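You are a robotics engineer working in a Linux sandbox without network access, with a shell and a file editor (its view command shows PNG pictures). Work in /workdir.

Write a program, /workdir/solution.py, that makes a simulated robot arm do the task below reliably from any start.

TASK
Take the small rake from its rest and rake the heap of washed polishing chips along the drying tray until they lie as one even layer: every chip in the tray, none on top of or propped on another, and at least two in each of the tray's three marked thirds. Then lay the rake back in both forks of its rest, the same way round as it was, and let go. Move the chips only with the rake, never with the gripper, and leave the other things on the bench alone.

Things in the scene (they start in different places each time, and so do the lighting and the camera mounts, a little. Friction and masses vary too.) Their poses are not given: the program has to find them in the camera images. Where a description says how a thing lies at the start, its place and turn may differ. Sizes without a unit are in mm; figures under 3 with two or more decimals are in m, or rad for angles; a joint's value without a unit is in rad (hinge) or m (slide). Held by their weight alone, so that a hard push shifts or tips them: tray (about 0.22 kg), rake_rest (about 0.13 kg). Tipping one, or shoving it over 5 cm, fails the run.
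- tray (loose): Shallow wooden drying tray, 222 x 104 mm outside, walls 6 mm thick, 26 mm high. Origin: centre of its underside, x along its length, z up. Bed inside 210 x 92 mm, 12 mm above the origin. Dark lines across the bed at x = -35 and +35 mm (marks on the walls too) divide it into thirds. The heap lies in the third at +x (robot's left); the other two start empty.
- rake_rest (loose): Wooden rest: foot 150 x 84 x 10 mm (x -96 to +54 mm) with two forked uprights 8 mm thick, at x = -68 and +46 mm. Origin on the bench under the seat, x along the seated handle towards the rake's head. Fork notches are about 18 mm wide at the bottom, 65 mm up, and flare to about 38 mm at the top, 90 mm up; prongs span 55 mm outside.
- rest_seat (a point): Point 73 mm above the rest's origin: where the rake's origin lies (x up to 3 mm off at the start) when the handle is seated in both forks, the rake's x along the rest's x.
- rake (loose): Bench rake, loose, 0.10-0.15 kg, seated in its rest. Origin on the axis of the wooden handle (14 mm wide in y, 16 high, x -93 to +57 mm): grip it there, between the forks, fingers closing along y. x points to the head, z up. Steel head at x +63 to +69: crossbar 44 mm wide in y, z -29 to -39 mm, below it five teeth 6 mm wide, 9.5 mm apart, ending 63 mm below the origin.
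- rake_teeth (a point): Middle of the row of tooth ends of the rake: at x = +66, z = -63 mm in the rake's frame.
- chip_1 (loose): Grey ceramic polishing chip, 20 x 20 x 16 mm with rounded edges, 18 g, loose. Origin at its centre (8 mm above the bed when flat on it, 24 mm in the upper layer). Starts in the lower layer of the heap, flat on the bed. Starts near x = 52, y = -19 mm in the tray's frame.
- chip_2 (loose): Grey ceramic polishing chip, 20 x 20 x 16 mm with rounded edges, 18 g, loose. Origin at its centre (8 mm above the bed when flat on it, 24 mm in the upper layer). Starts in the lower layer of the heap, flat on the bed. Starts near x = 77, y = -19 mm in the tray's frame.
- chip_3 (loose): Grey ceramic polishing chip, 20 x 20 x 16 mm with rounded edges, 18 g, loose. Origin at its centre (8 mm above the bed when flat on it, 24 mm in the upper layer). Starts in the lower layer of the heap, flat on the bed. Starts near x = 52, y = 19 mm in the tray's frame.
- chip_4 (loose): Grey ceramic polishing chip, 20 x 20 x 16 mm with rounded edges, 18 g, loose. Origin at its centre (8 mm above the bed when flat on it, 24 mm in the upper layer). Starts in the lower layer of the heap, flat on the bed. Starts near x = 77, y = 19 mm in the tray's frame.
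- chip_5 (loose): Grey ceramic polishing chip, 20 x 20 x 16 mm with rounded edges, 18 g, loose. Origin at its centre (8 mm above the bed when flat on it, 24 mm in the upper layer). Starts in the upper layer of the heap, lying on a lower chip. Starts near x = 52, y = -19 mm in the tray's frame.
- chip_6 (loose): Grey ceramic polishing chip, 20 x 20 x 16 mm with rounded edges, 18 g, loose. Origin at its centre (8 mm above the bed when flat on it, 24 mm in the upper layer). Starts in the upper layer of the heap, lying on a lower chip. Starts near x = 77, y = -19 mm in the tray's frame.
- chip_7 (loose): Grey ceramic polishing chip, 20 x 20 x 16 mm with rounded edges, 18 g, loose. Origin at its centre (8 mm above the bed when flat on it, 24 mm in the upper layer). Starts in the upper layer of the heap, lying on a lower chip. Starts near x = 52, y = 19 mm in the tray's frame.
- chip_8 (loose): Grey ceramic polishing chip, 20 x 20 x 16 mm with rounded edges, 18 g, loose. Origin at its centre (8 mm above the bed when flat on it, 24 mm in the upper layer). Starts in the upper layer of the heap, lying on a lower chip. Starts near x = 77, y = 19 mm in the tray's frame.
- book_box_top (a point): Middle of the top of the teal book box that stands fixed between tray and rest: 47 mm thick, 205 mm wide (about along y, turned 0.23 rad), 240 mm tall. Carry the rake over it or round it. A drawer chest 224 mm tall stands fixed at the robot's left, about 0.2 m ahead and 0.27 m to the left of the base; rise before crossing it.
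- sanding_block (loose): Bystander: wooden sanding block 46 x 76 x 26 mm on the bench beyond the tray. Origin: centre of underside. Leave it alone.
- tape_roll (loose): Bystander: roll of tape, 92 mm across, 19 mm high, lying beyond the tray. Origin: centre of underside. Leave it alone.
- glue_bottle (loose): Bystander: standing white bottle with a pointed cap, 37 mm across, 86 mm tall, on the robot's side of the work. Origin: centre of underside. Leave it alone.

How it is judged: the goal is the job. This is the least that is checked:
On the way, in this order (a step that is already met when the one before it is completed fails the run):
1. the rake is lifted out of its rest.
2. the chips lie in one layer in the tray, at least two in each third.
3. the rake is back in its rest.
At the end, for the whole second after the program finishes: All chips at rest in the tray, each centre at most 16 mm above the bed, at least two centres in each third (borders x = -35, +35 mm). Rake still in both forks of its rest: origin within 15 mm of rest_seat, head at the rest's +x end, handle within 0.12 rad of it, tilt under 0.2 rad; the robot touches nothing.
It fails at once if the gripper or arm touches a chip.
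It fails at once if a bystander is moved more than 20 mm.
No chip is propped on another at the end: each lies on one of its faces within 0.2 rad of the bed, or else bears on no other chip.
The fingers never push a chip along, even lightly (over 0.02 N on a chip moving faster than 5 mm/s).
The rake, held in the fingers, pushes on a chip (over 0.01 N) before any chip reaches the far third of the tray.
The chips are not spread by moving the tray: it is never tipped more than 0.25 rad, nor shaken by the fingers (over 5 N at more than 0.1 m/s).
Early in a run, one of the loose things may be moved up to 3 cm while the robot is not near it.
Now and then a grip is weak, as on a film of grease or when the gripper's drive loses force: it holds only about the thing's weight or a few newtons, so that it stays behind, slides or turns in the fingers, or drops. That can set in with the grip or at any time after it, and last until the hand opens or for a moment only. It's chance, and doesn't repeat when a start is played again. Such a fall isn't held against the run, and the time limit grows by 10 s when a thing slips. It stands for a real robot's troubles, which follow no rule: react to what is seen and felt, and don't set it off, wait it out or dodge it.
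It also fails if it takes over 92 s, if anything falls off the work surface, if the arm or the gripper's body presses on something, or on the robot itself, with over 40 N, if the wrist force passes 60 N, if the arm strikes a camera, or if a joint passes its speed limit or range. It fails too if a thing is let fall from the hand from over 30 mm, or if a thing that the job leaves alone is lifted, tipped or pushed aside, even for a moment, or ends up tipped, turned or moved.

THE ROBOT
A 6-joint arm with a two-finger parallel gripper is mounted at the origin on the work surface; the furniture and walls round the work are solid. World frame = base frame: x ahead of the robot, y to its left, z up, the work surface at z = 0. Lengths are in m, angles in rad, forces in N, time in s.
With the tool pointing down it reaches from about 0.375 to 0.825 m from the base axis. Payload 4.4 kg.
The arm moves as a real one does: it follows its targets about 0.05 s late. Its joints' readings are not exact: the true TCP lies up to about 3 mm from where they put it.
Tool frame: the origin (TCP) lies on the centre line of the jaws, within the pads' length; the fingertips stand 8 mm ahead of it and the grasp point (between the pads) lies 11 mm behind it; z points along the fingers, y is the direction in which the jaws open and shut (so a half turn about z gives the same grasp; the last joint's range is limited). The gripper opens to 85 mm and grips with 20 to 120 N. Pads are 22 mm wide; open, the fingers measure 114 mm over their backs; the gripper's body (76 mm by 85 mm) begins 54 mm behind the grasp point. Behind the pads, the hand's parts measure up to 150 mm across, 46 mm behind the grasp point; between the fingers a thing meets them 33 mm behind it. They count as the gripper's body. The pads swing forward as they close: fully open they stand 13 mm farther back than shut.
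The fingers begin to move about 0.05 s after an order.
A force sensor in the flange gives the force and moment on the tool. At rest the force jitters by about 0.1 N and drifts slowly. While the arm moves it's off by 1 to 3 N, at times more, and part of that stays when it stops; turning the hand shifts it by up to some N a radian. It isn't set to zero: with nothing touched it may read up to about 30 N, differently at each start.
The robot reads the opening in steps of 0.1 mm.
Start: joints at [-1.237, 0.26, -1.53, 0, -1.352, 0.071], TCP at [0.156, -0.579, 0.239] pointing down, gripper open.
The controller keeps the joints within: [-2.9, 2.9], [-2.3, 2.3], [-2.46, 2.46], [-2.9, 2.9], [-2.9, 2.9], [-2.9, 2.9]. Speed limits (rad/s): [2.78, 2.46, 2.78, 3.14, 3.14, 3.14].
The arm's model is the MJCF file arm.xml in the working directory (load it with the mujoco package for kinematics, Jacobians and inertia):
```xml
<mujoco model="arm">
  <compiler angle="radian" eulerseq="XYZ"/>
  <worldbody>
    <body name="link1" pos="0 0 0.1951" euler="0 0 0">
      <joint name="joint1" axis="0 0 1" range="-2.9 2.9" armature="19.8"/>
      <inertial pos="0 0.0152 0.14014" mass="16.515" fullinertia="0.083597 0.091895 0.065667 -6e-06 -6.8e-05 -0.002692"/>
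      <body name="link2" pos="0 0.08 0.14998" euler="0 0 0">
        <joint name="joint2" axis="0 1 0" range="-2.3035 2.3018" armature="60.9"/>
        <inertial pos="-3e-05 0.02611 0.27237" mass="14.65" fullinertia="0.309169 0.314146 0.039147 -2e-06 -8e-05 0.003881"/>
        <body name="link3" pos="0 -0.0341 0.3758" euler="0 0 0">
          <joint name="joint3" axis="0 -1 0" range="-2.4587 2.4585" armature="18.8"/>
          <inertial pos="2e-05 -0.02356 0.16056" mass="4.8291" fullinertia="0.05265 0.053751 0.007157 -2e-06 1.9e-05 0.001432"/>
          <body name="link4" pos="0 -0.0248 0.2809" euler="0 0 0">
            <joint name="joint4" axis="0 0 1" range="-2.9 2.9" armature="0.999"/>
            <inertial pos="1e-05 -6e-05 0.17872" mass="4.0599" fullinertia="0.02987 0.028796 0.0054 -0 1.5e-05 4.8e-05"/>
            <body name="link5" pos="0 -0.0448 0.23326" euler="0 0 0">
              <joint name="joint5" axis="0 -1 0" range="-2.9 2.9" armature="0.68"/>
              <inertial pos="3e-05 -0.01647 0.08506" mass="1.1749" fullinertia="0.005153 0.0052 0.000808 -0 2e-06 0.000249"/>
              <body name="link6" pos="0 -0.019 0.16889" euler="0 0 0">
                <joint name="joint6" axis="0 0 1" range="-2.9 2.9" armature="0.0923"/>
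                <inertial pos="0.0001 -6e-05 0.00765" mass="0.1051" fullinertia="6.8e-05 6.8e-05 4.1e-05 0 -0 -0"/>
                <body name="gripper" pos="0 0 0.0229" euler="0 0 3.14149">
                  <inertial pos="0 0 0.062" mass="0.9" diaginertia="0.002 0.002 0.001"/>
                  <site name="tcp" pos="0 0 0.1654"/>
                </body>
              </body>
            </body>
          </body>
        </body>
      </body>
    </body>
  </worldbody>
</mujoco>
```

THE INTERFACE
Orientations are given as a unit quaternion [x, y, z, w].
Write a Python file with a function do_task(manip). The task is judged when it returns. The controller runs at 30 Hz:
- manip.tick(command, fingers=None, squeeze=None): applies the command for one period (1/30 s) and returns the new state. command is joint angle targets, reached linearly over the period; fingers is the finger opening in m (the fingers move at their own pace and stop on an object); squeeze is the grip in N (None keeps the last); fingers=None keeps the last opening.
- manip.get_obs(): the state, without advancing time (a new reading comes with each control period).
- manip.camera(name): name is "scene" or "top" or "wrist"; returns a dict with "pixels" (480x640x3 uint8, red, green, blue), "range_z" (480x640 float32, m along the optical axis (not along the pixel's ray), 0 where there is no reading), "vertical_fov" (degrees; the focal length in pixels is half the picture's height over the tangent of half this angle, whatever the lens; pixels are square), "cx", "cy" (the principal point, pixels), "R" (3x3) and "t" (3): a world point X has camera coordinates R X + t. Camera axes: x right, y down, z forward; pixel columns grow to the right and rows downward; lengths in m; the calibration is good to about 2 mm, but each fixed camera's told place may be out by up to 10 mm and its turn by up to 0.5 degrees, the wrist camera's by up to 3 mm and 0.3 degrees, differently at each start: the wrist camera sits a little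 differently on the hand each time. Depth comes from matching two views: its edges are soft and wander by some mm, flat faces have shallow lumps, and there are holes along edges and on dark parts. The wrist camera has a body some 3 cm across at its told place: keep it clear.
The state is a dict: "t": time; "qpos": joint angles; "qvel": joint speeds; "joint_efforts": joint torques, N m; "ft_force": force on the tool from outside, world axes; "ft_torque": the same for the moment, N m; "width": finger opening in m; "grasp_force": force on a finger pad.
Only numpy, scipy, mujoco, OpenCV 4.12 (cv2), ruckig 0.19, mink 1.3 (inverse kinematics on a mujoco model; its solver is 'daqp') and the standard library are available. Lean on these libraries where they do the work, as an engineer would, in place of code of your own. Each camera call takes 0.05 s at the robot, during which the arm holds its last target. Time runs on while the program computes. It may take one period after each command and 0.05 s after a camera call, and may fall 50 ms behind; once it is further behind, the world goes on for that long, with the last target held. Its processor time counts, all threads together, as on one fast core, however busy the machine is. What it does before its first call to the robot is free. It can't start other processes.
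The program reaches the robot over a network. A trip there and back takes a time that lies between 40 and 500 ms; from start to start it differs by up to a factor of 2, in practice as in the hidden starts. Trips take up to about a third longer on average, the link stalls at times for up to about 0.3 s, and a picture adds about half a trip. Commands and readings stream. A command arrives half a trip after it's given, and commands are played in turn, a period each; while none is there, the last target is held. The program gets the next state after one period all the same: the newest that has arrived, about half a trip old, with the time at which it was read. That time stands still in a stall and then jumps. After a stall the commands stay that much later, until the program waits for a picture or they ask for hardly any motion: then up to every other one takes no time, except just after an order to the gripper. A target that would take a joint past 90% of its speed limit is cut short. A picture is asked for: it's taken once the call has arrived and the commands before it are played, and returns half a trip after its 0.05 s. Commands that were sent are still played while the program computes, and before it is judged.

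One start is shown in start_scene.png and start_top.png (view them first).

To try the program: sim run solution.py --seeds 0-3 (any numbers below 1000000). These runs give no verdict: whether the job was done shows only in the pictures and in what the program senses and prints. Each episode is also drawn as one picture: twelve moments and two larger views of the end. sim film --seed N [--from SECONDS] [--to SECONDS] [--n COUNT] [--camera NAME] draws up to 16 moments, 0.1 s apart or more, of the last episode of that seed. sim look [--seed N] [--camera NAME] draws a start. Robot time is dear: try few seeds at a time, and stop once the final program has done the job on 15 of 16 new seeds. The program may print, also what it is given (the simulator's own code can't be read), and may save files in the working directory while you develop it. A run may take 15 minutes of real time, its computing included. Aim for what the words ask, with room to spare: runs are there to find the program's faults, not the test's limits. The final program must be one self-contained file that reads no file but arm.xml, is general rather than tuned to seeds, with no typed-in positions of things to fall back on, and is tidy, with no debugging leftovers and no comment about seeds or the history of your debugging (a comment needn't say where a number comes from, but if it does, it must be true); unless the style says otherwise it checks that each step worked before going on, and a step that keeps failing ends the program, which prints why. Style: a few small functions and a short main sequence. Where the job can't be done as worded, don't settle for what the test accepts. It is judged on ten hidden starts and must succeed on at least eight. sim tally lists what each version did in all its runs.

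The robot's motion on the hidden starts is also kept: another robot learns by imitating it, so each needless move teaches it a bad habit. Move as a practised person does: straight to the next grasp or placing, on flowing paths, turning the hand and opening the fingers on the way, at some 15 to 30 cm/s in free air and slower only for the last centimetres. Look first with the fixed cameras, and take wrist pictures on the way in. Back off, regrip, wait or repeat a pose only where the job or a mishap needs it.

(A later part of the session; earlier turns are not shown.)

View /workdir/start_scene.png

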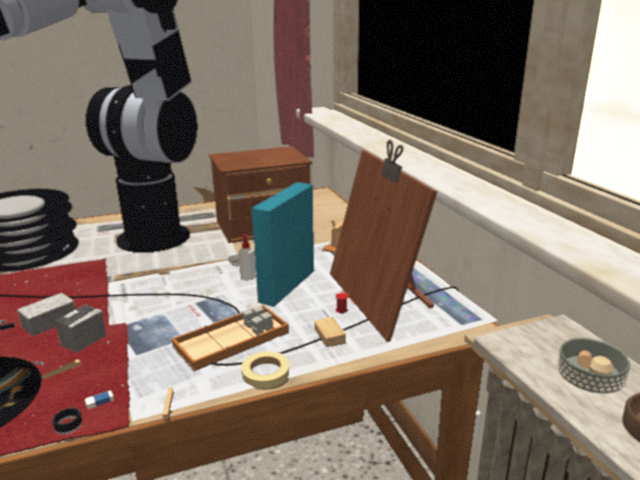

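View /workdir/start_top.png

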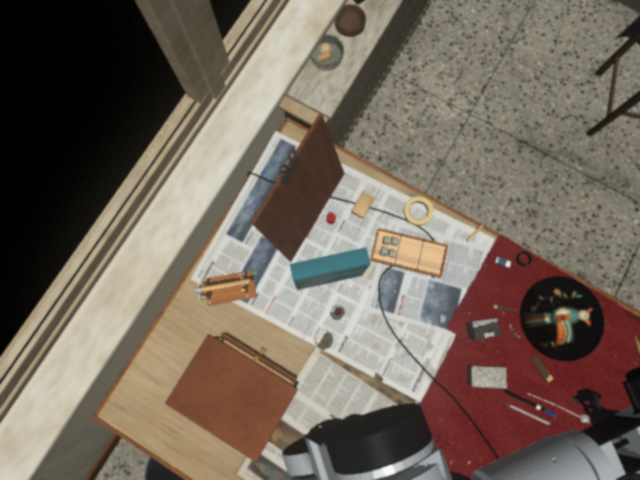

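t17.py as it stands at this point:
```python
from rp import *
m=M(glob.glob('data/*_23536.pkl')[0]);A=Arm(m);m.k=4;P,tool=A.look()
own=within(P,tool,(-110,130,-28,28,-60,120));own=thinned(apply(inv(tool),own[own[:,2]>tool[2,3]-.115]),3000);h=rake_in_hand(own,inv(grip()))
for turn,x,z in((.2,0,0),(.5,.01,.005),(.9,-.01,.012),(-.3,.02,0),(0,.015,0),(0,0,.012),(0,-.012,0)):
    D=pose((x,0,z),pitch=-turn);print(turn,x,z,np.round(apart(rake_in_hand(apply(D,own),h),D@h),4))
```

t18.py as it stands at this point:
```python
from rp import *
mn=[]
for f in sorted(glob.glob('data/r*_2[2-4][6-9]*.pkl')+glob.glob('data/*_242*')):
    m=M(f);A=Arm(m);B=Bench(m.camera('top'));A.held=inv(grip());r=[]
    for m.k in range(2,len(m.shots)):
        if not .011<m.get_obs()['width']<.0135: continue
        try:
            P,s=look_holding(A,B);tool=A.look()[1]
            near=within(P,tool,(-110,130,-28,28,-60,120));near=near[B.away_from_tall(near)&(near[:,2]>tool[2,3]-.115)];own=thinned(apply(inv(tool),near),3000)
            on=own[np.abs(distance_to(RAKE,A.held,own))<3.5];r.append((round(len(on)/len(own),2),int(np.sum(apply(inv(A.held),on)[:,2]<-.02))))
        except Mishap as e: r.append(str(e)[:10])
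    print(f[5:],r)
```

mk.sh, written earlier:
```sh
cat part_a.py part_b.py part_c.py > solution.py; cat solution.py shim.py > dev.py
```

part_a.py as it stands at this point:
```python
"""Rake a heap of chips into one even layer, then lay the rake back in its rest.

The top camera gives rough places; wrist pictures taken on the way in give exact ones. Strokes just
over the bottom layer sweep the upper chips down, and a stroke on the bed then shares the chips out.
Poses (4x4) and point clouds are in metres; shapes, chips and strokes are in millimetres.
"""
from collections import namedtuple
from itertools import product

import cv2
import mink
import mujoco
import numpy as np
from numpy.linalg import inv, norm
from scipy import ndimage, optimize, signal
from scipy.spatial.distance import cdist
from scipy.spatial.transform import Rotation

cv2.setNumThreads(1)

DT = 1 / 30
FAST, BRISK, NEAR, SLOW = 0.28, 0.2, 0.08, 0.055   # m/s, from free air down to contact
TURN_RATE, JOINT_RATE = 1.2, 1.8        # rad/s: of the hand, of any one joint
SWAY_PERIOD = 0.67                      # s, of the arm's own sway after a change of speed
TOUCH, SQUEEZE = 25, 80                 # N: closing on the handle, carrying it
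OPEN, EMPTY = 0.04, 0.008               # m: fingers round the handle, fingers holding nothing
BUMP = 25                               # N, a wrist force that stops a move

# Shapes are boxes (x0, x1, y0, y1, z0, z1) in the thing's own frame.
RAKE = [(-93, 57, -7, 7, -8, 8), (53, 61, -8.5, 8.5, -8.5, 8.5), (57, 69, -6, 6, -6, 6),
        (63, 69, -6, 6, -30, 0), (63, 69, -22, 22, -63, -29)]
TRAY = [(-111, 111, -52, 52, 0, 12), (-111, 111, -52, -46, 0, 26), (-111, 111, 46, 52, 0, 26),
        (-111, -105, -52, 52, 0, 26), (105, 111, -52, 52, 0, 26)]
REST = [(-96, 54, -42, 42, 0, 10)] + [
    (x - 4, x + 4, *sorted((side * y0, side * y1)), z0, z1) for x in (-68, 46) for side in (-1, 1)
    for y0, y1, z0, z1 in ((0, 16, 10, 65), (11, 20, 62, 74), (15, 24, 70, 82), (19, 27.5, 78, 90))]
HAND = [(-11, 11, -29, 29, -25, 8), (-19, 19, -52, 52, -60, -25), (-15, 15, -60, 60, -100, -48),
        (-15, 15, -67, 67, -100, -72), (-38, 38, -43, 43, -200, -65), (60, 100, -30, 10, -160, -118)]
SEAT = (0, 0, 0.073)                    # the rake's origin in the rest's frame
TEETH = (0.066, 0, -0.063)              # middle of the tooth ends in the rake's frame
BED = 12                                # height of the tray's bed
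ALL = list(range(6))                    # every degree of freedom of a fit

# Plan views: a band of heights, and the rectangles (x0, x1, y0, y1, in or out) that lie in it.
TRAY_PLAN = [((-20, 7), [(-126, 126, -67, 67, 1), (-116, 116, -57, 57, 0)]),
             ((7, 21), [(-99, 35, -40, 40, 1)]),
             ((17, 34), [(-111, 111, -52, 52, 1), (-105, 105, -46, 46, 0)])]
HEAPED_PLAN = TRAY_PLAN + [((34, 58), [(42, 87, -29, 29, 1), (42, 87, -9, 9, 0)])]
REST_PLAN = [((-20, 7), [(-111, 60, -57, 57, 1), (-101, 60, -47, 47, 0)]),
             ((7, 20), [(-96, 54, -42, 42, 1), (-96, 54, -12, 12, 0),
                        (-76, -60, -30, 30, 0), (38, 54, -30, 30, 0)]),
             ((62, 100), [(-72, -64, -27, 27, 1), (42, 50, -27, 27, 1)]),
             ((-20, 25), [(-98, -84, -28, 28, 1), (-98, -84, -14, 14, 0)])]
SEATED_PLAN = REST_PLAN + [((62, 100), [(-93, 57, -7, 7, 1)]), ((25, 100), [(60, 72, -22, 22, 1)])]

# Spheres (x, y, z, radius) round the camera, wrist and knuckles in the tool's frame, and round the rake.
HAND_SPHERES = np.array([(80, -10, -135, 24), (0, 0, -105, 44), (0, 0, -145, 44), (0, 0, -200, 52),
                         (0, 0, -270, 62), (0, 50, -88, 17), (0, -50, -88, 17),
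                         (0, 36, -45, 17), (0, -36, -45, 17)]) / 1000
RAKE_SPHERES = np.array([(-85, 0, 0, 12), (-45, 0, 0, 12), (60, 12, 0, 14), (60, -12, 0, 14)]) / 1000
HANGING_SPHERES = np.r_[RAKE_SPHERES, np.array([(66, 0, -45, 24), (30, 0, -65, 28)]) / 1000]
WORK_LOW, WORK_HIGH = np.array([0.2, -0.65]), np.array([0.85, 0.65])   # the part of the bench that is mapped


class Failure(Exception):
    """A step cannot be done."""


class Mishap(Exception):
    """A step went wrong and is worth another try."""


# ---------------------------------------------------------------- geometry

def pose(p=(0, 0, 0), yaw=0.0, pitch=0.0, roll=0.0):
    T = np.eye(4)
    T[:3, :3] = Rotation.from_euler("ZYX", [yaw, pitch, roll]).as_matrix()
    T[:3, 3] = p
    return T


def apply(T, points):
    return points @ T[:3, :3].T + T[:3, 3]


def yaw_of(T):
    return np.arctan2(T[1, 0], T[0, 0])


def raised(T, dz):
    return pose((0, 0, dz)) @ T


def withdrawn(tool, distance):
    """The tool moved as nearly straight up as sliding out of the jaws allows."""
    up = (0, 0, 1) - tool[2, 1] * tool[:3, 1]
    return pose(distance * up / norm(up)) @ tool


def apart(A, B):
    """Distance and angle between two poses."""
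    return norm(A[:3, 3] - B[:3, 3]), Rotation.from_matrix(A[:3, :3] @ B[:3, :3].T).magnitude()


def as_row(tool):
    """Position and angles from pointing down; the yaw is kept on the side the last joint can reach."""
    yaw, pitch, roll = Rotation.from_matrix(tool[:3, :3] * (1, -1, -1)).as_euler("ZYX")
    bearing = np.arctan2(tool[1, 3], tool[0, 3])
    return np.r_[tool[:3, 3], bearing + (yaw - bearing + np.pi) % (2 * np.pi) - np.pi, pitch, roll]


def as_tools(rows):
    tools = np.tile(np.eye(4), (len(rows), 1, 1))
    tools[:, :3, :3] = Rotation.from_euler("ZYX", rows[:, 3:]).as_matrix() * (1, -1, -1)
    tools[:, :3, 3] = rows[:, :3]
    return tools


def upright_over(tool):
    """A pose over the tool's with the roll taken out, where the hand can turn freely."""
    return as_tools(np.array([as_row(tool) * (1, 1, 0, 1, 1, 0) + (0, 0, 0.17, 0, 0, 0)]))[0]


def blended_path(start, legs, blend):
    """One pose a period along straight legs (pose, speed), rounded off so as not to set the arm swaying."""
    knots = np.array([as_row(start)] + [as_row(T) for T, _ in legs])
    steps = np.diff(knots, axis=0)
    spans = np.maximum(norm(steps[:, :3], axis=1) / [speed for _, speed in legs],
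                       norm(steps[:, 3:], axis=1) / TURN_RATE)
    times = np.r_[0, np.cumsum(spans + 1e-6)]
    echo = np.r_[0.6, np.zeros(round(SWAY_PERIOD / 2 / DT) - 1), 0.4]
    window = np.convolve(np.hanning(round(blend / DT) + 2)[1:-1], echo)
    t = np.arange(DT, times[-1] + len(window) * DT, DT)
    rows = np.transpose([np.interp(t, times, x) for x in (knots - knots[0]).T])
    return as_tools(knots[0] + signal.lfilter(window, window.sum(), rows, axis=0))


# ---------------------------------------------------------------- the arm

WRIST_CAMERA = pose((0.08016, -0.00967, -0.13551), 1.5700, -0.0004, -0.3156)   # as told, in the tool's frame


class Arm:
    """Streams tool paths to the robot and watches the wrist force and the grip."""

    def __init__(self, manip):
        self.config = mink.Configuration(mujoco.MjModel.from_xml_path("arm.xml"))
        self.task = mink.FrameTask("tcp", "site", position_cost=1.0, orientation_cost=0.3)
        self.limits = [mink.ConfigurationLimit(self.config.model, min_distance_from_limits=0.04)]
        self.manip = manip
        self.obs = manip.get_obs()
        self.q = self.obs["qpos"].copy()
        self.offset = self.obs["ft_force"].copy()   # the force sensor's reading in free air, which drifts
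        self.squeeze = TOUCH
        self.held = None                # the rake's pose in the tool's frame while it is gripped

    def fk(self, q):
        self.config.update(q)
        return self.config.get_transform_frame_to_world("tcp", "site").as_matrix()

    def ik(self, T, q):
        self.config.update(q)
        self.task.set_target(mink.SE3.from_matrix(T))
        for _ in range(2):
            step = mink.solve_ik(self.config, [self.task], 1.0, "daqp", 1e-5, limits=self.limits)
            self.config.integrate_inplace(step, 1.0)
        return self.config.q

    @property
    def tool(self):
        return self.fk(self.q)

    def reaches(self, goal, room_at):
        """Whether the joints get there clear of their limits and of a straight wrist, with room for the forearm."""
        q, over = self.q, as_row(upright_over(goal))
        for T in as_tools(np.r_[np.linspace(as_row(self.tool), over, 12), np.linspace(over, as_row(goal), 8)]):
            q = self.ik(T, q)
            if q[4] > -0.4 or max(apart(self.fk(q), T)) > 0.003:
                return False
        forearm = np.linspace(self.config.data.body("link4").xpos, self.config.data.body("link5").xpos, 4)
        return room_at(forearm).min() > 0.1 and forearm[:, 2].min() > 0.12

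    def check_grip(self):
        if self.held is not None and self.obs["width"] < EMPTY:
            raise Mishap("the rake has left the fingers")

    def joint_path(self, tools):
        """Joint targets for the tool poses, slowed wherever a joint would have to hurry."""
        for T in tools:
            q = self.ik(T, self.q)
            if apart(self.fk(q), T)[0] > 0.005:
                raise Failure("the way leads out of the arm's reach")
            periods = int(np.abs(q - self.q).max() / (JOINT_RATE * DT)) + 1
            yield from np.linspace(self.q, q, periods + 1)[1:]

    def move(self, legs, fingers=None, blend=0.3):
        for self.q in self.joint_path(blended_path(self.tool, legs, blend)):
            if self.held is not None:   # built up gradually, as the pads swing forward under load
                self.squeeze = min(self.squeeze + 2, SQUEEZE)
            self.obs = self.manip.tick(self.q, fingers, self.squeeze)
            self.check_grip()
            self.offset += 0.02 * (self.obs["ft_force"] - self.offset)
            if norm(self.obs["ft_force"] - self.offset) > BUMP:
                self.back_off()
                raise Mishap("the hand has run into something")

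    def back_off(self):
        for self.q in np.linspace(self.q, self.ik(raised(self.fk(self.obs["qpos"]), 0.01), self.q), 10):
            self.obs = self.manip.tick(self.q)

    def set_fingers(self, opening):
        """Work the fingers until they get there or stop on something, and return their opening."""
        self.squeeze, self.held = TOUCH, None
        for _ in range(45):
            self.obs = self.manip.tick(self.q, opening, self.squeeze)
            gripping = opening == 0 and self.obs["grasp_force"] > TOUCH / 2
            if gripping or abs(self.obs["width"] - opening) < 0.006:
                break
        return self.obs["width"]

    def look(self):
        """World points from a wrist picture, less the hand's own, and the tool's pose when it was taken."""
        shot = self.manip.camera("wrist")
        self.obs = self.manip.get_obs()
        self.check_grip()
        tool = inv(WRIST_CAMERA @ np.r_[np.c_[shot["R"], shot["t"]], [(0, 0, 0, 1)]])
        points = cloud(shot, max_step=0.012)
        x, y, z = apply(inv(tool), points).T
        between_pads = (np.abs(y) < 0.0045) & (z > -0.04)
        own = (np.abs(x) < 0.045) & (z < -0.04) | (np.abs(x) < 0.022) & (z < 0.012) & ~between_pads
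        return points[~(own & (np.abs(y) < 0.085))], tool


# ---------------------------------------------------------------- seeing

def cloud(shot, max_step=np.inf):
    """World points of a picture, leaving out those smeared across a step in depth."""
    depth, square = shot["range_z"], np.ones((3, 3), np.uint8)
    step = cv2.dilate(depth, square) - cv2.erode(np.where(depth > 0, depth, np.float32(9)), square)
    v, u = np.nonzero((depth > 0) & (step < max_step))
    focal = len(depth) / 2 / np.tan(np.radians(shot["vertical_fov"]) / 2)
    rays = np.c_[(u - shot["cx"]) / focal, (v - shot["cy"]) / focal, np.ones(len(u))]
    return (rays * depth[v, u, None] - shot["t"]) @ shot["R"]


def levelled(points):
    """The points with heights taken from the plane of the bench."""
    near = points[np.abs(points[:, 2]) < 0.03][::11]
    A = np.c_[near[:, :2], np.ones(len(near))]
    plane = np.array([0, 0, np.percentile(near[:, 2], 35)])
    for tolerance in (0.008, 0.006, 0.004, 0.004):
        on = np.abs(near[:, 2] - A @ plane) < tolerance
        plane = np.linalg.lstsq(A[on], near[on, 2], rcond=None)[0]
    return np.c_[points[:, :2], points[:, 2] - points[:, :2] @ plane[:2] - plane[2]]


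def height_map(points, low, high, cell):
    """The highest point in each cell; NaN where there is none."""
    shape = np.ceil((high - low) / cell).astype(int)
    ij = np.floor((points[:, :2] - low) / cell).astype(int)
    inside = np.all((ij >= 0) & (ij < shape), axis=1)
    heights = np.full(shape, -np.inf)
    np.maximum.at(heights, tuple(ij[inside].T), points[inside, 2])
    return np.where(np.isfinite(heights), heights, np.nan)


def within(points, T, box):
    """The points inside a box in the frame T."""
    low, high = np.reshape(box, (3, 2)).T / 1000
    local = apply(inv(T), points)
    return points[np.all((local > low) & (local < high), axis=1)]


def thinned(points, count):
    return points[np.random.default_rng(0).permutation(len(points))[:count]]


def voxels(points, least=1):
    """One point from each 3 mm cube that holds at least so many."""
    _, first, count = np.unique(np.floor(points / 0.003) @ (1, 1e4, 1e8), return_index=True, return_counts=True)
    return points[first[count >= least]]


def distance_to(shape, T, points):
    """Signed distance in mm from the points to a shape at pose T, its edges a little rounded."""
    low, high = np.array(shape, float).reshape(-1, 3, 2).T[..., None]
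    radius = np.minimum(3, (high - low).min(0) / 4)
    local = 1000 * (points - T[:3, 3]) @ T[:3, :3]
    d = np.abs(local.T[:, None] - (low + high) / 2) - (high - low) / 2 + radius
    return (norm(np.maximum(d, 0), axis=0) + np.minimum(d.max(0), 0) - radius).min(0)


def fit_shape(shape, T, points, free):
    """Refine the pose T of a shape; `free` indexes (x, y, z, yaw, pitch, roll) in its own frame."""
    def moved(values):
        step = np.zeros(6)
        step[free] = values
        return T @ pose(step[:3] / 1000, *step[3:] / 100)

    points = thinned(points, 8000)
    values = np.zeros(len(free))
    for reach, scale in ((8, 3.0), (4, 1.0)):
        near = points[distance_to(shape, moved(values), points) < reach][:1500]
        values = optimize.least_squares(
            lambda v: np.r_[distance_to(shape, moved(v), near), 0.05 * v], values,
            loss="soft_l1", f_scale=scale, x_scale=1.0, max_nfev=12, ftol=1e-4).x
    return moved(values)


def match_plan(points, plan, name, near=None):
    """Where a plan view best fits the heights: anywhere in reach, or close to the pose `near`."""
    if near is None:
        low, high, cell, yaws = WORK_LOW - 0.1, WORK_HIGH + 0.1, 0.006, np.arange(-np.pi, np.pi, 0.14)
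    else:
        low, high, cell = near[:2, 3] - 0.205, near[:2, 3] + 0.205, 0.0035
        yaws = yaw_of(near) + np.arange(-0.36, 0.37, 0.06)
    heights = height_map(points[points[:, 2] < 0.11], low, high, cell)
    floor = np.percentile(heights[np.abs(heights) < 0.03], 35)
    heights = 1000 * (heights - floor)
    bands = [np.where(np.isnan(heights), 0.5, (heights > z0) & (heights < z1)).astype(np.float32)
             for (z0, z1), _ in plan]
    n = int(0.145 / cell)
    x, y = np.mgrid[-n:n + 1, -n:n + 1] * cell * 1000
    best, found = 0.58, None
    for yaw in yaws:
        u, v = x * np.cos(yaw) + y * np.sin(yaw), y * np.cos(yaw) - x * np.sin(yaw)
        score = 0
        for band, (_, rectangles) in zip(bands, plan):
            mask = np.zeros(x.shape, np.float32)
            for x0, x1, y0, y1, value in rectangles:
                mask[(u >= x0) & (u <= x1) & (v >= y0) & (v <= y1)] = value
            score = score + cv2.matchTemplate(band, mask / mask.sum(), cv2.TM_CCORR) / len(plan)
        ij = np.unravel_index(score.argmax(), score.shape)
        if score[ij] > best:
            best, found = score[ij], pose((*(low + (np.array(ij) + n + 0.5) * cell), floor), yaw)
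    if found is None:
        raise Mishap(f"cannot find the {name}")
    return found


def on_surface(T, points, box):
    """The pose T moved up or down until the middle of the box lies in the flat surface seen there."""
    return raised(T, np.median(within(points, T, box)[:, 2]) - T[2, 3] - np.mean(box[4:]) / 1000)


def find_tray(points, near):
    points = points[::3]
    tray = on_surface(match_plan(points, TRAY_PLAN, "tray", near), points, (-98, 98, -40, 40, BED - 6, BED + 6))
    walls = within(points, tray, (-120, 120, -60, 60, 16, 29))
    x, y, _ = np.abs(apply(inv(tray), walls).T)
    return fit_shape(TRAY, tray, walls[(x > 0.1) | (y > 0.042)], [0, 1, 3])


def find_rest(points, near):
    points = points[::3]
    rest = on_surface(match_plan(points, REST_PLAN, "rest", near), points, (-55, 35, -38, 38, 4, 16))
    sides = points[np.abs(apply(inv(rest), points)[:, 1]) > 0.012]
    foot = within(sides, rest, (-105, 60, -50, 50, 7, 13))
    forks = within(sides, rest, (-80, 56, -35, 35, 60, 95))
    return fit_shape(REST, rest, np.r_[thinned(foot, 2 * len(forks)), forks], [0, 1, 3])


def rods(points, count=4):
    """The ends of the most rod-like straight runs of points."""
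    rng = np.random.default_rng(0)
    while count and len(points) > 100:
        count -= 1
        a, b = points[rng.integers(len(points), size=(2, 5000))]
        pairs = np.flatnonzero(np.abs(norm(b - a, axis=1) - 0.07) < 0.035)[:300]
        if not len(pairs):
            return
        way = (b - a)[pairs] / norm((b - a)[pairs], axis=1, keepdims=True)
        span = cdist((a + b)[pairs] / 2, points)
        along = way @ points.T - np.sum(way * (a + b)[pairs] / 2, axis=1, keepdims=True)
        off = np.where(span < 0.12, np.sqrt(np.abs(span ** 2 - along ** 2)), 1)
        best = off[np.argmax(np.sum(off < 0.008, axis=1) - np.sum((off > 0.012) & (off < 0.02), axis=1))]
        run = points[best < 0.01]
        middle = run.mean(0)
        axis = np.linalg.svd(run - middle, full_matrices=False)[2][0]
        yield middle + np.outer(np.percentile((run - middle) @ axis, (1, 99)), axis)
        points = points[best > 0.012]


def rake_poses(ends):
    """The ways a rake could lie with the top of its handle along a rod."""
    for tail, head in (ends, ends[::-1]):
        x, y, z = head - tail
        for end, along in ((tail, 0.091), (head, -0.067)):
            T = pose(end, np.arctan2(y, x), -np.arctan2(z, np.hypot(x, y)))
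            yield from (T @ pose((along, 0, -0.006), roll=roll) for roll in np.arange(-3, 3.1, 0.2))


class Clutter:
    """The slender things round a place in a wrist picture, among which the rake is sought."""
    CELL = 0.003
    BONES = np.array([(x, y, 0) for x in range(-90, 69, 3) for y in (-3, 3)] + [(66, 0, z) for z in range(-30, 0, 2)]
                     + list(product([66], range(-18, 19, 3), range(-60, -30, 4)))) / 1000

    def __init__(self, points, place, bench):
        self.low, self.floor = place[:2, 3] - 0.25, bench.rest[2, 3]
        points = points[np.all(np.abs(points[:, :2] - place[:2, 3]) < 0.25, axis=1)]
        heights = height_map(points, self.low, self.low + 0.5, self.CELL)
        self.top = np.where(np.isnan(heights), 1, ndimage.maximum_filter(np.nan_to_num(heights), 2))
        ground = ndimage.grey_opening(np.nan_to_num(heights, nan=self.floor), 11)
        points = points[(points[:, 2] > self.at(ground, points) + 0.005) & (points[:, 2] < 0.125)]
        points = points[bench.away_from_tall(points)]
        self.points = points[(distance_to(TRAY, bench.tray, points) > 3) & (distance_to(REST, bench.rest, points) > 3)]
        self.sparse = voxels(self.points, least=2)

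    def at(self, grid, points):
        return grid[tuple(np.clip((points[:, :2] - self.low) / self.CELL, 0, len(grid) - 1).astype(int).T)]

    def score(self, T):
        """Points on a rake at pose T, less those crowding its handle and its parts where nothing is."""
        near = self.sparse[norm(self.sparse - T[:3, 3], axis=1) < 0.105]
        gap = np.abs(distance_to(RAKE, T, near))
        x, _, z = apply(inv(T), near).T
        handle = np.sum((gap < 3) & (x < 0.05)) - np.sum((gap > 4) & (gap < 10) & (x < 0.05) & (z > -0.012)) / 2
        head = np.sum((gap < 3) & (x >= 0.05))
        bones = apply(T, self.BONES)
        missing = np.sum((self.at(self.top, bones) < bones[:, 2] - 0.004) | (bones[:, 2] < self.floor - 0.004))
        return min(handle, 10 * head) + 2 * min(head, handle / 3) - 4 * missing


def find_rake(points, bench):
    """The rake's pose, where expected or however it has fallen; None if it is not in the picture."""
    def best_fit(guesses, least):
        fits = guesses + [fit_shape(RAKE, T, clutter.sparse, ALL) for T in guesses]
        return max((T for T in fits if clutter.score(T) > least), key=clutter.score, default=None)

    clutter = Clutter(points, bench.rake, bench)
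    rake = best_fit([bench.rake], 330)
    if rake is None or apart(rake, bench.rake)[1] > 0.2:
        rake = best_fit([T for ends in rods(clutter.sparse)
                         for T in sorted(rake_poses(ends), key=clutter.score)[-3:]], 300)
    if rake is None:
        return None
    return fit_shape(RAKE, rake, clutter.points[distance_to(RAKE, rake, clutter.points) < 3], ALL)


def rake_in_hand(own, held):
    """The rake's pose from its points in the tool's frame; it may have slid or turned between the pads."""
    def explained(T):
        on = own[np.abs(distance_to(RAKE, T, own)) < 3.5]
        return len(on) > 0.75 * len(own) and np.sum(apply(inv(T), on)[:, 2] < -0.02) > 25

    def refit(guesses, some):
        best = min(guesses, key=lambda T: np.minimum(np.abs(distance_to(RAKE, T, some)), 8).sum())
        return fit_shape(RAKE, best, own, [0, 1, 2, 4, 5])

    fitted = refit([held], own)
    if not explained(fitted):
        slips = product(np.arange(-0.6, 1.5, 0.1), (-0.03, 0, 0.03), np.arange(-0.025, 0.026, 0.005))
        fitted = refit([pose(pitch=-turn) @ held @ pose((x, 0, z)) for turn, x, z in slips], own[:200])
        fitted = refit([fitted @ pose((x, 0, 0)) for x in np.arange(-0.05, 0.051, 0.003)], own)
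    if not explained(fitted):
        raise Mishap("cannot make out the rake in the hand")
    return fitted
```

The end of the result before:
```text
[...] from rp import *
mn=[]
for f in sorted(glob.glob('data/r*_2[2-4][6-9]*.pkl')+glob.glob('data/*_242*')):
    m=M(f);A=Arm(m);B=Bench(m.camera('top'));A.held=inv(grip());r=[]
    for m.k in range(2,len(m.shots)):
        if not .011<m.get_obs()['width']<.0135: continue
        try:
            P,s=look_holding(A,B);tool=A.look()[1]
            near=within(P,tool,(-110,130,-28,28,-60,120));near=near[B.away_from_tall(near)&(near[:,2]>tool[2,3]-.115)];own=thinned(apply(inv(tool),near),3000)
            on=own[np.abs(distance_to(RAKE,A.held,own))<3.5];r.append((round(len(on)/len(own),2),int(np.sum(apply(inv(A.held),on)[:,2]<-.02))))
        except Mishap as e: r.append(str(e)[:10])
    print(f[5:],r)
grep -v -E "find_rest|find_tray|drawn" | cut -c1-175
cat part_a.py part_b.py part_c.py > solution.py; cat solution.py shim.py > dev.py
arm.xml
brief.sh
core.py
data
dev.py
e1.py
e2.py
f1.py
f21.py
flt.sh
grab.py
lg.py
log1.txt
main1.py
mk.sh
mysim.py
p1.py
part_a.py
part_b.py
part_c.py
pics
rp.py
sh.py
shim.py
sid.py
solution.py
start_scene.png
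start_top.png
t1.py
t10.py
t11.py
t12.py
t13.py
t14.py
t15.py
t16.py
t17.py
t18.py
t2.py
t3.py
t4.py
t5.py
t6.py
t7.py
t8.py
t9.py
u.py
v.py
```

```bash
cd /workdir && export OMP_NUM_THREADS=1 && cp part_a.py part_a.bak && python - <<'E'
s=open('part_a.py').read()
i=s.index('def rake_in_hand')
s=s[:i]+'''def rake_in_hand(own, held):
    """The rake's pose from its points in the tool's frame; it may have slid or turned between the pads."""
    def explains(T, share):
        on = own[np.abs(distance_to(RAKE, T, own)) < 3.5]
        return len(on) > share * len(own) and np.sum(apply(inv(T), on)[:, 2] < -0.02) > 25

    def misfit(T, count=3000):
        return np.minimum(np.abs(distance_to(RAKE, T, own[:count])), 8).sum()

    def refit(T):
        return fit_shape(RAKE, T, own, [0, 1, 2, 4, 5])

    fitted = refit(held)
    if not explains(fitted, 0.9) or apart(fitted, held)[0] > 0.006 or apart(fitted, held)[1] > 0.1:
        slips = product(np.arange(-0.6, 1.5, 0.1), np.arange(-0.04, 0.041, 0.008), np.arange(-0.024, 0.025, 0.006))
        guesses = sorted((pose(pitch=-turn) @ held @ pose((x, 0, z)) for turn, x, z in slips),
                         key=lambda T: misfit(T, 200))
        fitted = min([fitted] + [refit(T) for T in guesses[:3]], key=misfit)
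    if not explains(fitted, 0.75):
        raise Mishap("cannot make out the rake in the hand")
    return fitted
'''
open('part_a.py','w').write(s)
E
sh mk.sh; time python t17.py; time python t18.py
```

```text
0.2 0 0 [0.0001 0.0036]
0.5 0.01 0.005 [0.016  0.0642]
0.9 -0.01 0.012 [0. 0.]
-0.3 0.02 0 [0.     0.0011]
0 0.015 0 [0.0006 0.0131]
0 0 0.012 [0.016  0.0639]
0 -0.012 0 [0.     0.0011]
r033889_23645.pkl [(1.0, 221), (1.0, 220), (1.0, 211), (1.0, 204), (1.0, 198)]
r046961_22606.pkl [(0.94, 220), (0.95, 201), (0.95, 206), (0.95, 203)]
r052426_22694.pkl [(1.0, 216), (1.0, 220), (1.0, 208), (1.0, 204)]
r053999_22740.pkl [(1.0, 198), (1.0, 197), (1.0, 200), (1.0, 189)]
r054456_22751.pkl [(1.0, 209), (1.0, 200), (1.0, 194), (1.0, 196)]
r054761_22948.pkl [(1.0, 214)]
r061422_22702.pkl [(1.0, 219), (1.0, 228), (1.0, 218), (1.0, 213), (1.0, 220), (1.0, 219)]
r063323_22918.pkl []
r077946_22751.pkl [(0.99, 199), (1.0, 197), (0.99, 212), (0.99, 201), (1.0, 192)]
r078497_22604.pkl [(1.0, 190), (1.0, 185), (1.0, 184), (1.0, 185)]
r090682_22739.pkl [(1.0, 208), (1.0, 200), (1.0, 217), (1.0, 198)]
r092318_22985.pkl []
r096258_22692.pkl [(1.0, 798), (1.0, 803), (1.0, 804), (1.0, 887)]
r096258_24283.pkl [(1.0, 186), (1.0, 173), (1.0, 178), (1.0, 209)]
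r101964_24232.pkl [(0.97, 199), (0.98, 203), (0.98, 205), (0.97, 194), (0.98, 192)]
r107612_23672.pkl []
r107612_23898.pkl []
r107612_24284.pkl [(1.0, 194), (1.0, 202), (1.0, 200), (1.0, 189)]
r127583_22691.pkl [(0.97, 167), (0.97, 168), (0.97, 173), (0.97, 164)]

real	0m4.147s
user	0m4.046s
sys	0m0.080s

real	0m13.591s
user	0m13.399s
sys	0m0.180s
```

```bash
cd /workdir && export OMP_NUM_THREADS=1 && cat > t19.py <<'E'
exec(open('t17.py').read().split('for turn')[0])
D=pose((0,0,.012));o=apply(D,own);f=rake_in_hand(o,h)
for T in (D@h,f):
    d=np.abs(distance_to(RAKE,T,o));on=o[d<3.5];print(np.minimum(d,8).sum(),len(on)/len(o),np.sum(apply(inv(T),on)[:,2]<-.02))
print(np.round(inv(D@h)@f,4))
l=apply(inv(h),own)*1000
im=np.zeros((600,1000,3),np.uint8)
for x,y,z in l: cv2.circle(im,(int(500+5*x),int(100-5*z)),1,(255,255,255))
for x0,x1,_,_,z0,z1 in RAKE: cv2.rectangle(im,(int(500+5*x0),int(100-5*z0)),(int(500+5*x1),int(100-5*z1)),(0,0,255))
cv2.imwrite('pics/x.png',im)
E
python t19.py
```

View /workdir/pics/x.png

```text
1645.1194835483495 1.0 213
2302.9344061638953 0.993 214
[[ 1.     -0.      0.     -0.0012]
 [ 0.      0.998   0.0638  0.0014]
 [-0.     -0.0638  0.998   0.0159]
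 [ 0.      0.      0.      1.    ]]
```

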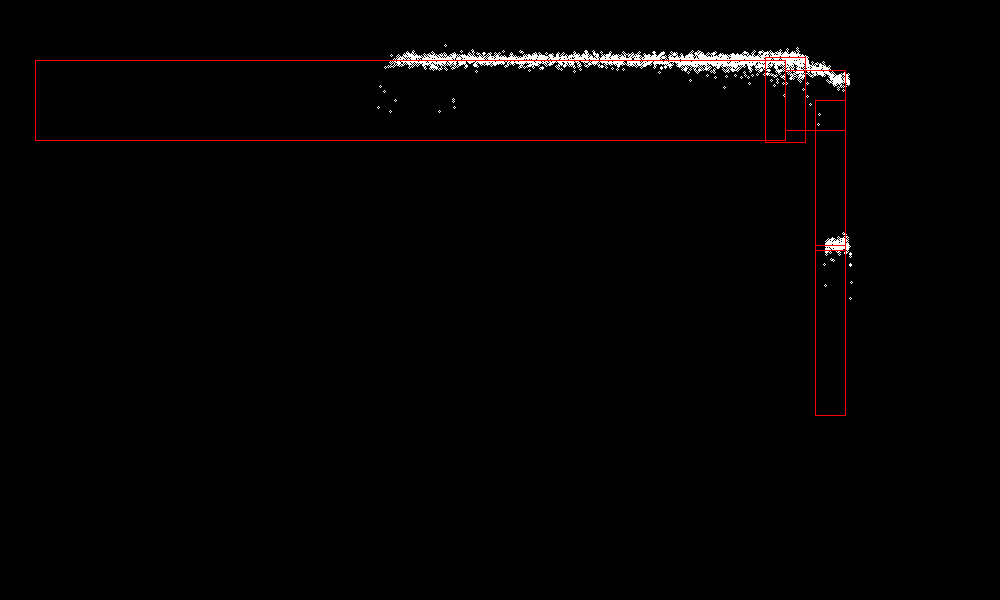

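```bash
cd /workdir && export OMP_NUM_THREADS=1 && python - <<'E'
s=open('part_a.py').read()
i=s.index('def rake_in_hand')
s=s[:i]+'''def rake_in_hand(own, held):
    """The rake's pose from its points in the tool's frame; it may have slid or turned between the pads."""
    def gaps(T, points):
        underside = np.abs(apply(inv(T), points)[:, 2] + 0.009) < 0.005   # out of the camera's sight
        return np.where(underside, 8, np.minimum(np.abs(distance_to(RAKE, T, points)), 8))

    def explains(T, share):
        on = own[gaps(T, own) < 3.5]
        return len(on) > share * len(own) and np.sum(apply(inv(T), on)[:, 2] < -0.02) > 25

    def refit(T):
        return fit_shape(RAKE, T, own, [0, 1, 2, 4, 5])

    fitted = refit(held)
    if not explains(fitted, 0.88):
        slips = product(np.arange(-0.6, 1.5, 0.1), np.arange(-0.04, 0.041, 0.008), np.arange(-0.024, 0.025, 0.006))
        guesses = sorted((pose(pitch=-turn) @ held @ pose((x, 0, z)) for turn, x, z in slips),
                         key=lambda T: gaps(T, own[:200]).sum())
        fitted = min([fitted] + [refit(T) for T in guesses[:3]], key=lambda T: gaps(T, own).sum())
    if not explains(fitted, 0.75):
        raise Mishap("cannot make out the rake in the hand")
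    return fitted
'''
open('part_a.py','w').write(s)
E
sh mk.sh; time python t17.py; cat > t19.py <<'E'
exec(open('t17.py').read().split('for turn')[0])
import time
r=np.random.default_rng(1);bad=0
for k in range(60):
    turn,x,z=r.uniform(-.3,1),r.uniform(-.02,.02),r.uniform(-.004,.014)
    D=pose((x,0,z),pitch=-turn);t=time.time()
    try: e=apart(rake_in_hand(apply(D,own),h),D@h)
    except Mishap: e=(9,9)
    if e[0]>.002 or e[1]>.04: print(turn,x,z,e);bad+=1
print(bad,time.time()-t)
E
python t19.py; python t18.py | cut -c1-100; awk 'length>120' solution.py
```

```text
0.2 0 0 [0.0001 0.0036]
0.5 0.01 0.005 [0.0001 0.0016]
0.9 -0.01 0.012 [0.0001 0.0022]
-0.3 0.02 0 [0.     0.0011]
0 0.015 0 [0.0006 0.0131]
0 0 0.012 [0.     0.0011]
0 -0.012 0 [0.     0.0011]
0 0.5119857788085938
r033889_23645.pkl [(1.0, 221), (1.0, 220), (1.0, 211), (1.0, 204), (1.0, 198)]
r046961_22606.pkl [(0.94, 220), (0.95, 201), (0.95, 206), (0.95, 203)]
r052426_22694.pkl [(1.0, 216), (1.0, 220), (1.0, 208), (1.0, 204)]
r053999_22740.pkl [(1.0, 198), (1.0, 197), (1.0, 200), (1.0, 189)]
r054456_22751.pkl [(1.0, 209), (1.0, 200), (1.0, 194), (1.0, 196)]
r054761_22948.pkl [(1.0, 214)]
r061422_22702.pkl [(1.0, 219), (1.0, 228), (1.0, 218), (1.0, 213), (1.0, 220), (1.0, 219)]
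r063323_22918.pkl []
r077946_22751.pkl [(0.99, 199), (1.0, 197), (0.99, 212), (0.99, 201), (1.0, 192)]
r078497_22604.pkl [(1.0, 190), (1.0, 185), (1.0, 184), (1.0, 185)]
r090682_22739.pkl [(1.0, 208), (1.0, 200), (1.0, 217), (1.0, 198)]
r092318_22985.pkl []
r096258_22692.pkl [(1.0, 798), (1.0, 803), (1.0, 804), (1.0, 887)]
r096258_24283.pkl [(1.0, 186), (1.0, 173), (1.0, 178), (1.0, 209)]
r101964_24232.pkl [(0.97, 199), (0.98, 203), (0.98, 205), (0.97, 194), (0.98, 192)]
r107612_23672.pkl []
r107612_23898.pkl []
r107612_24284.pkl [(1.0, 194), (1.0, 202), (1.0, 200), (1.0, 189)]
r127583_22691.pkl [(0.97, 167), (0.97, 168), (0.97, 173), (0.97, 164)]

real	0m3.025s
user	0m2.953s
sys	0m0.056s
```

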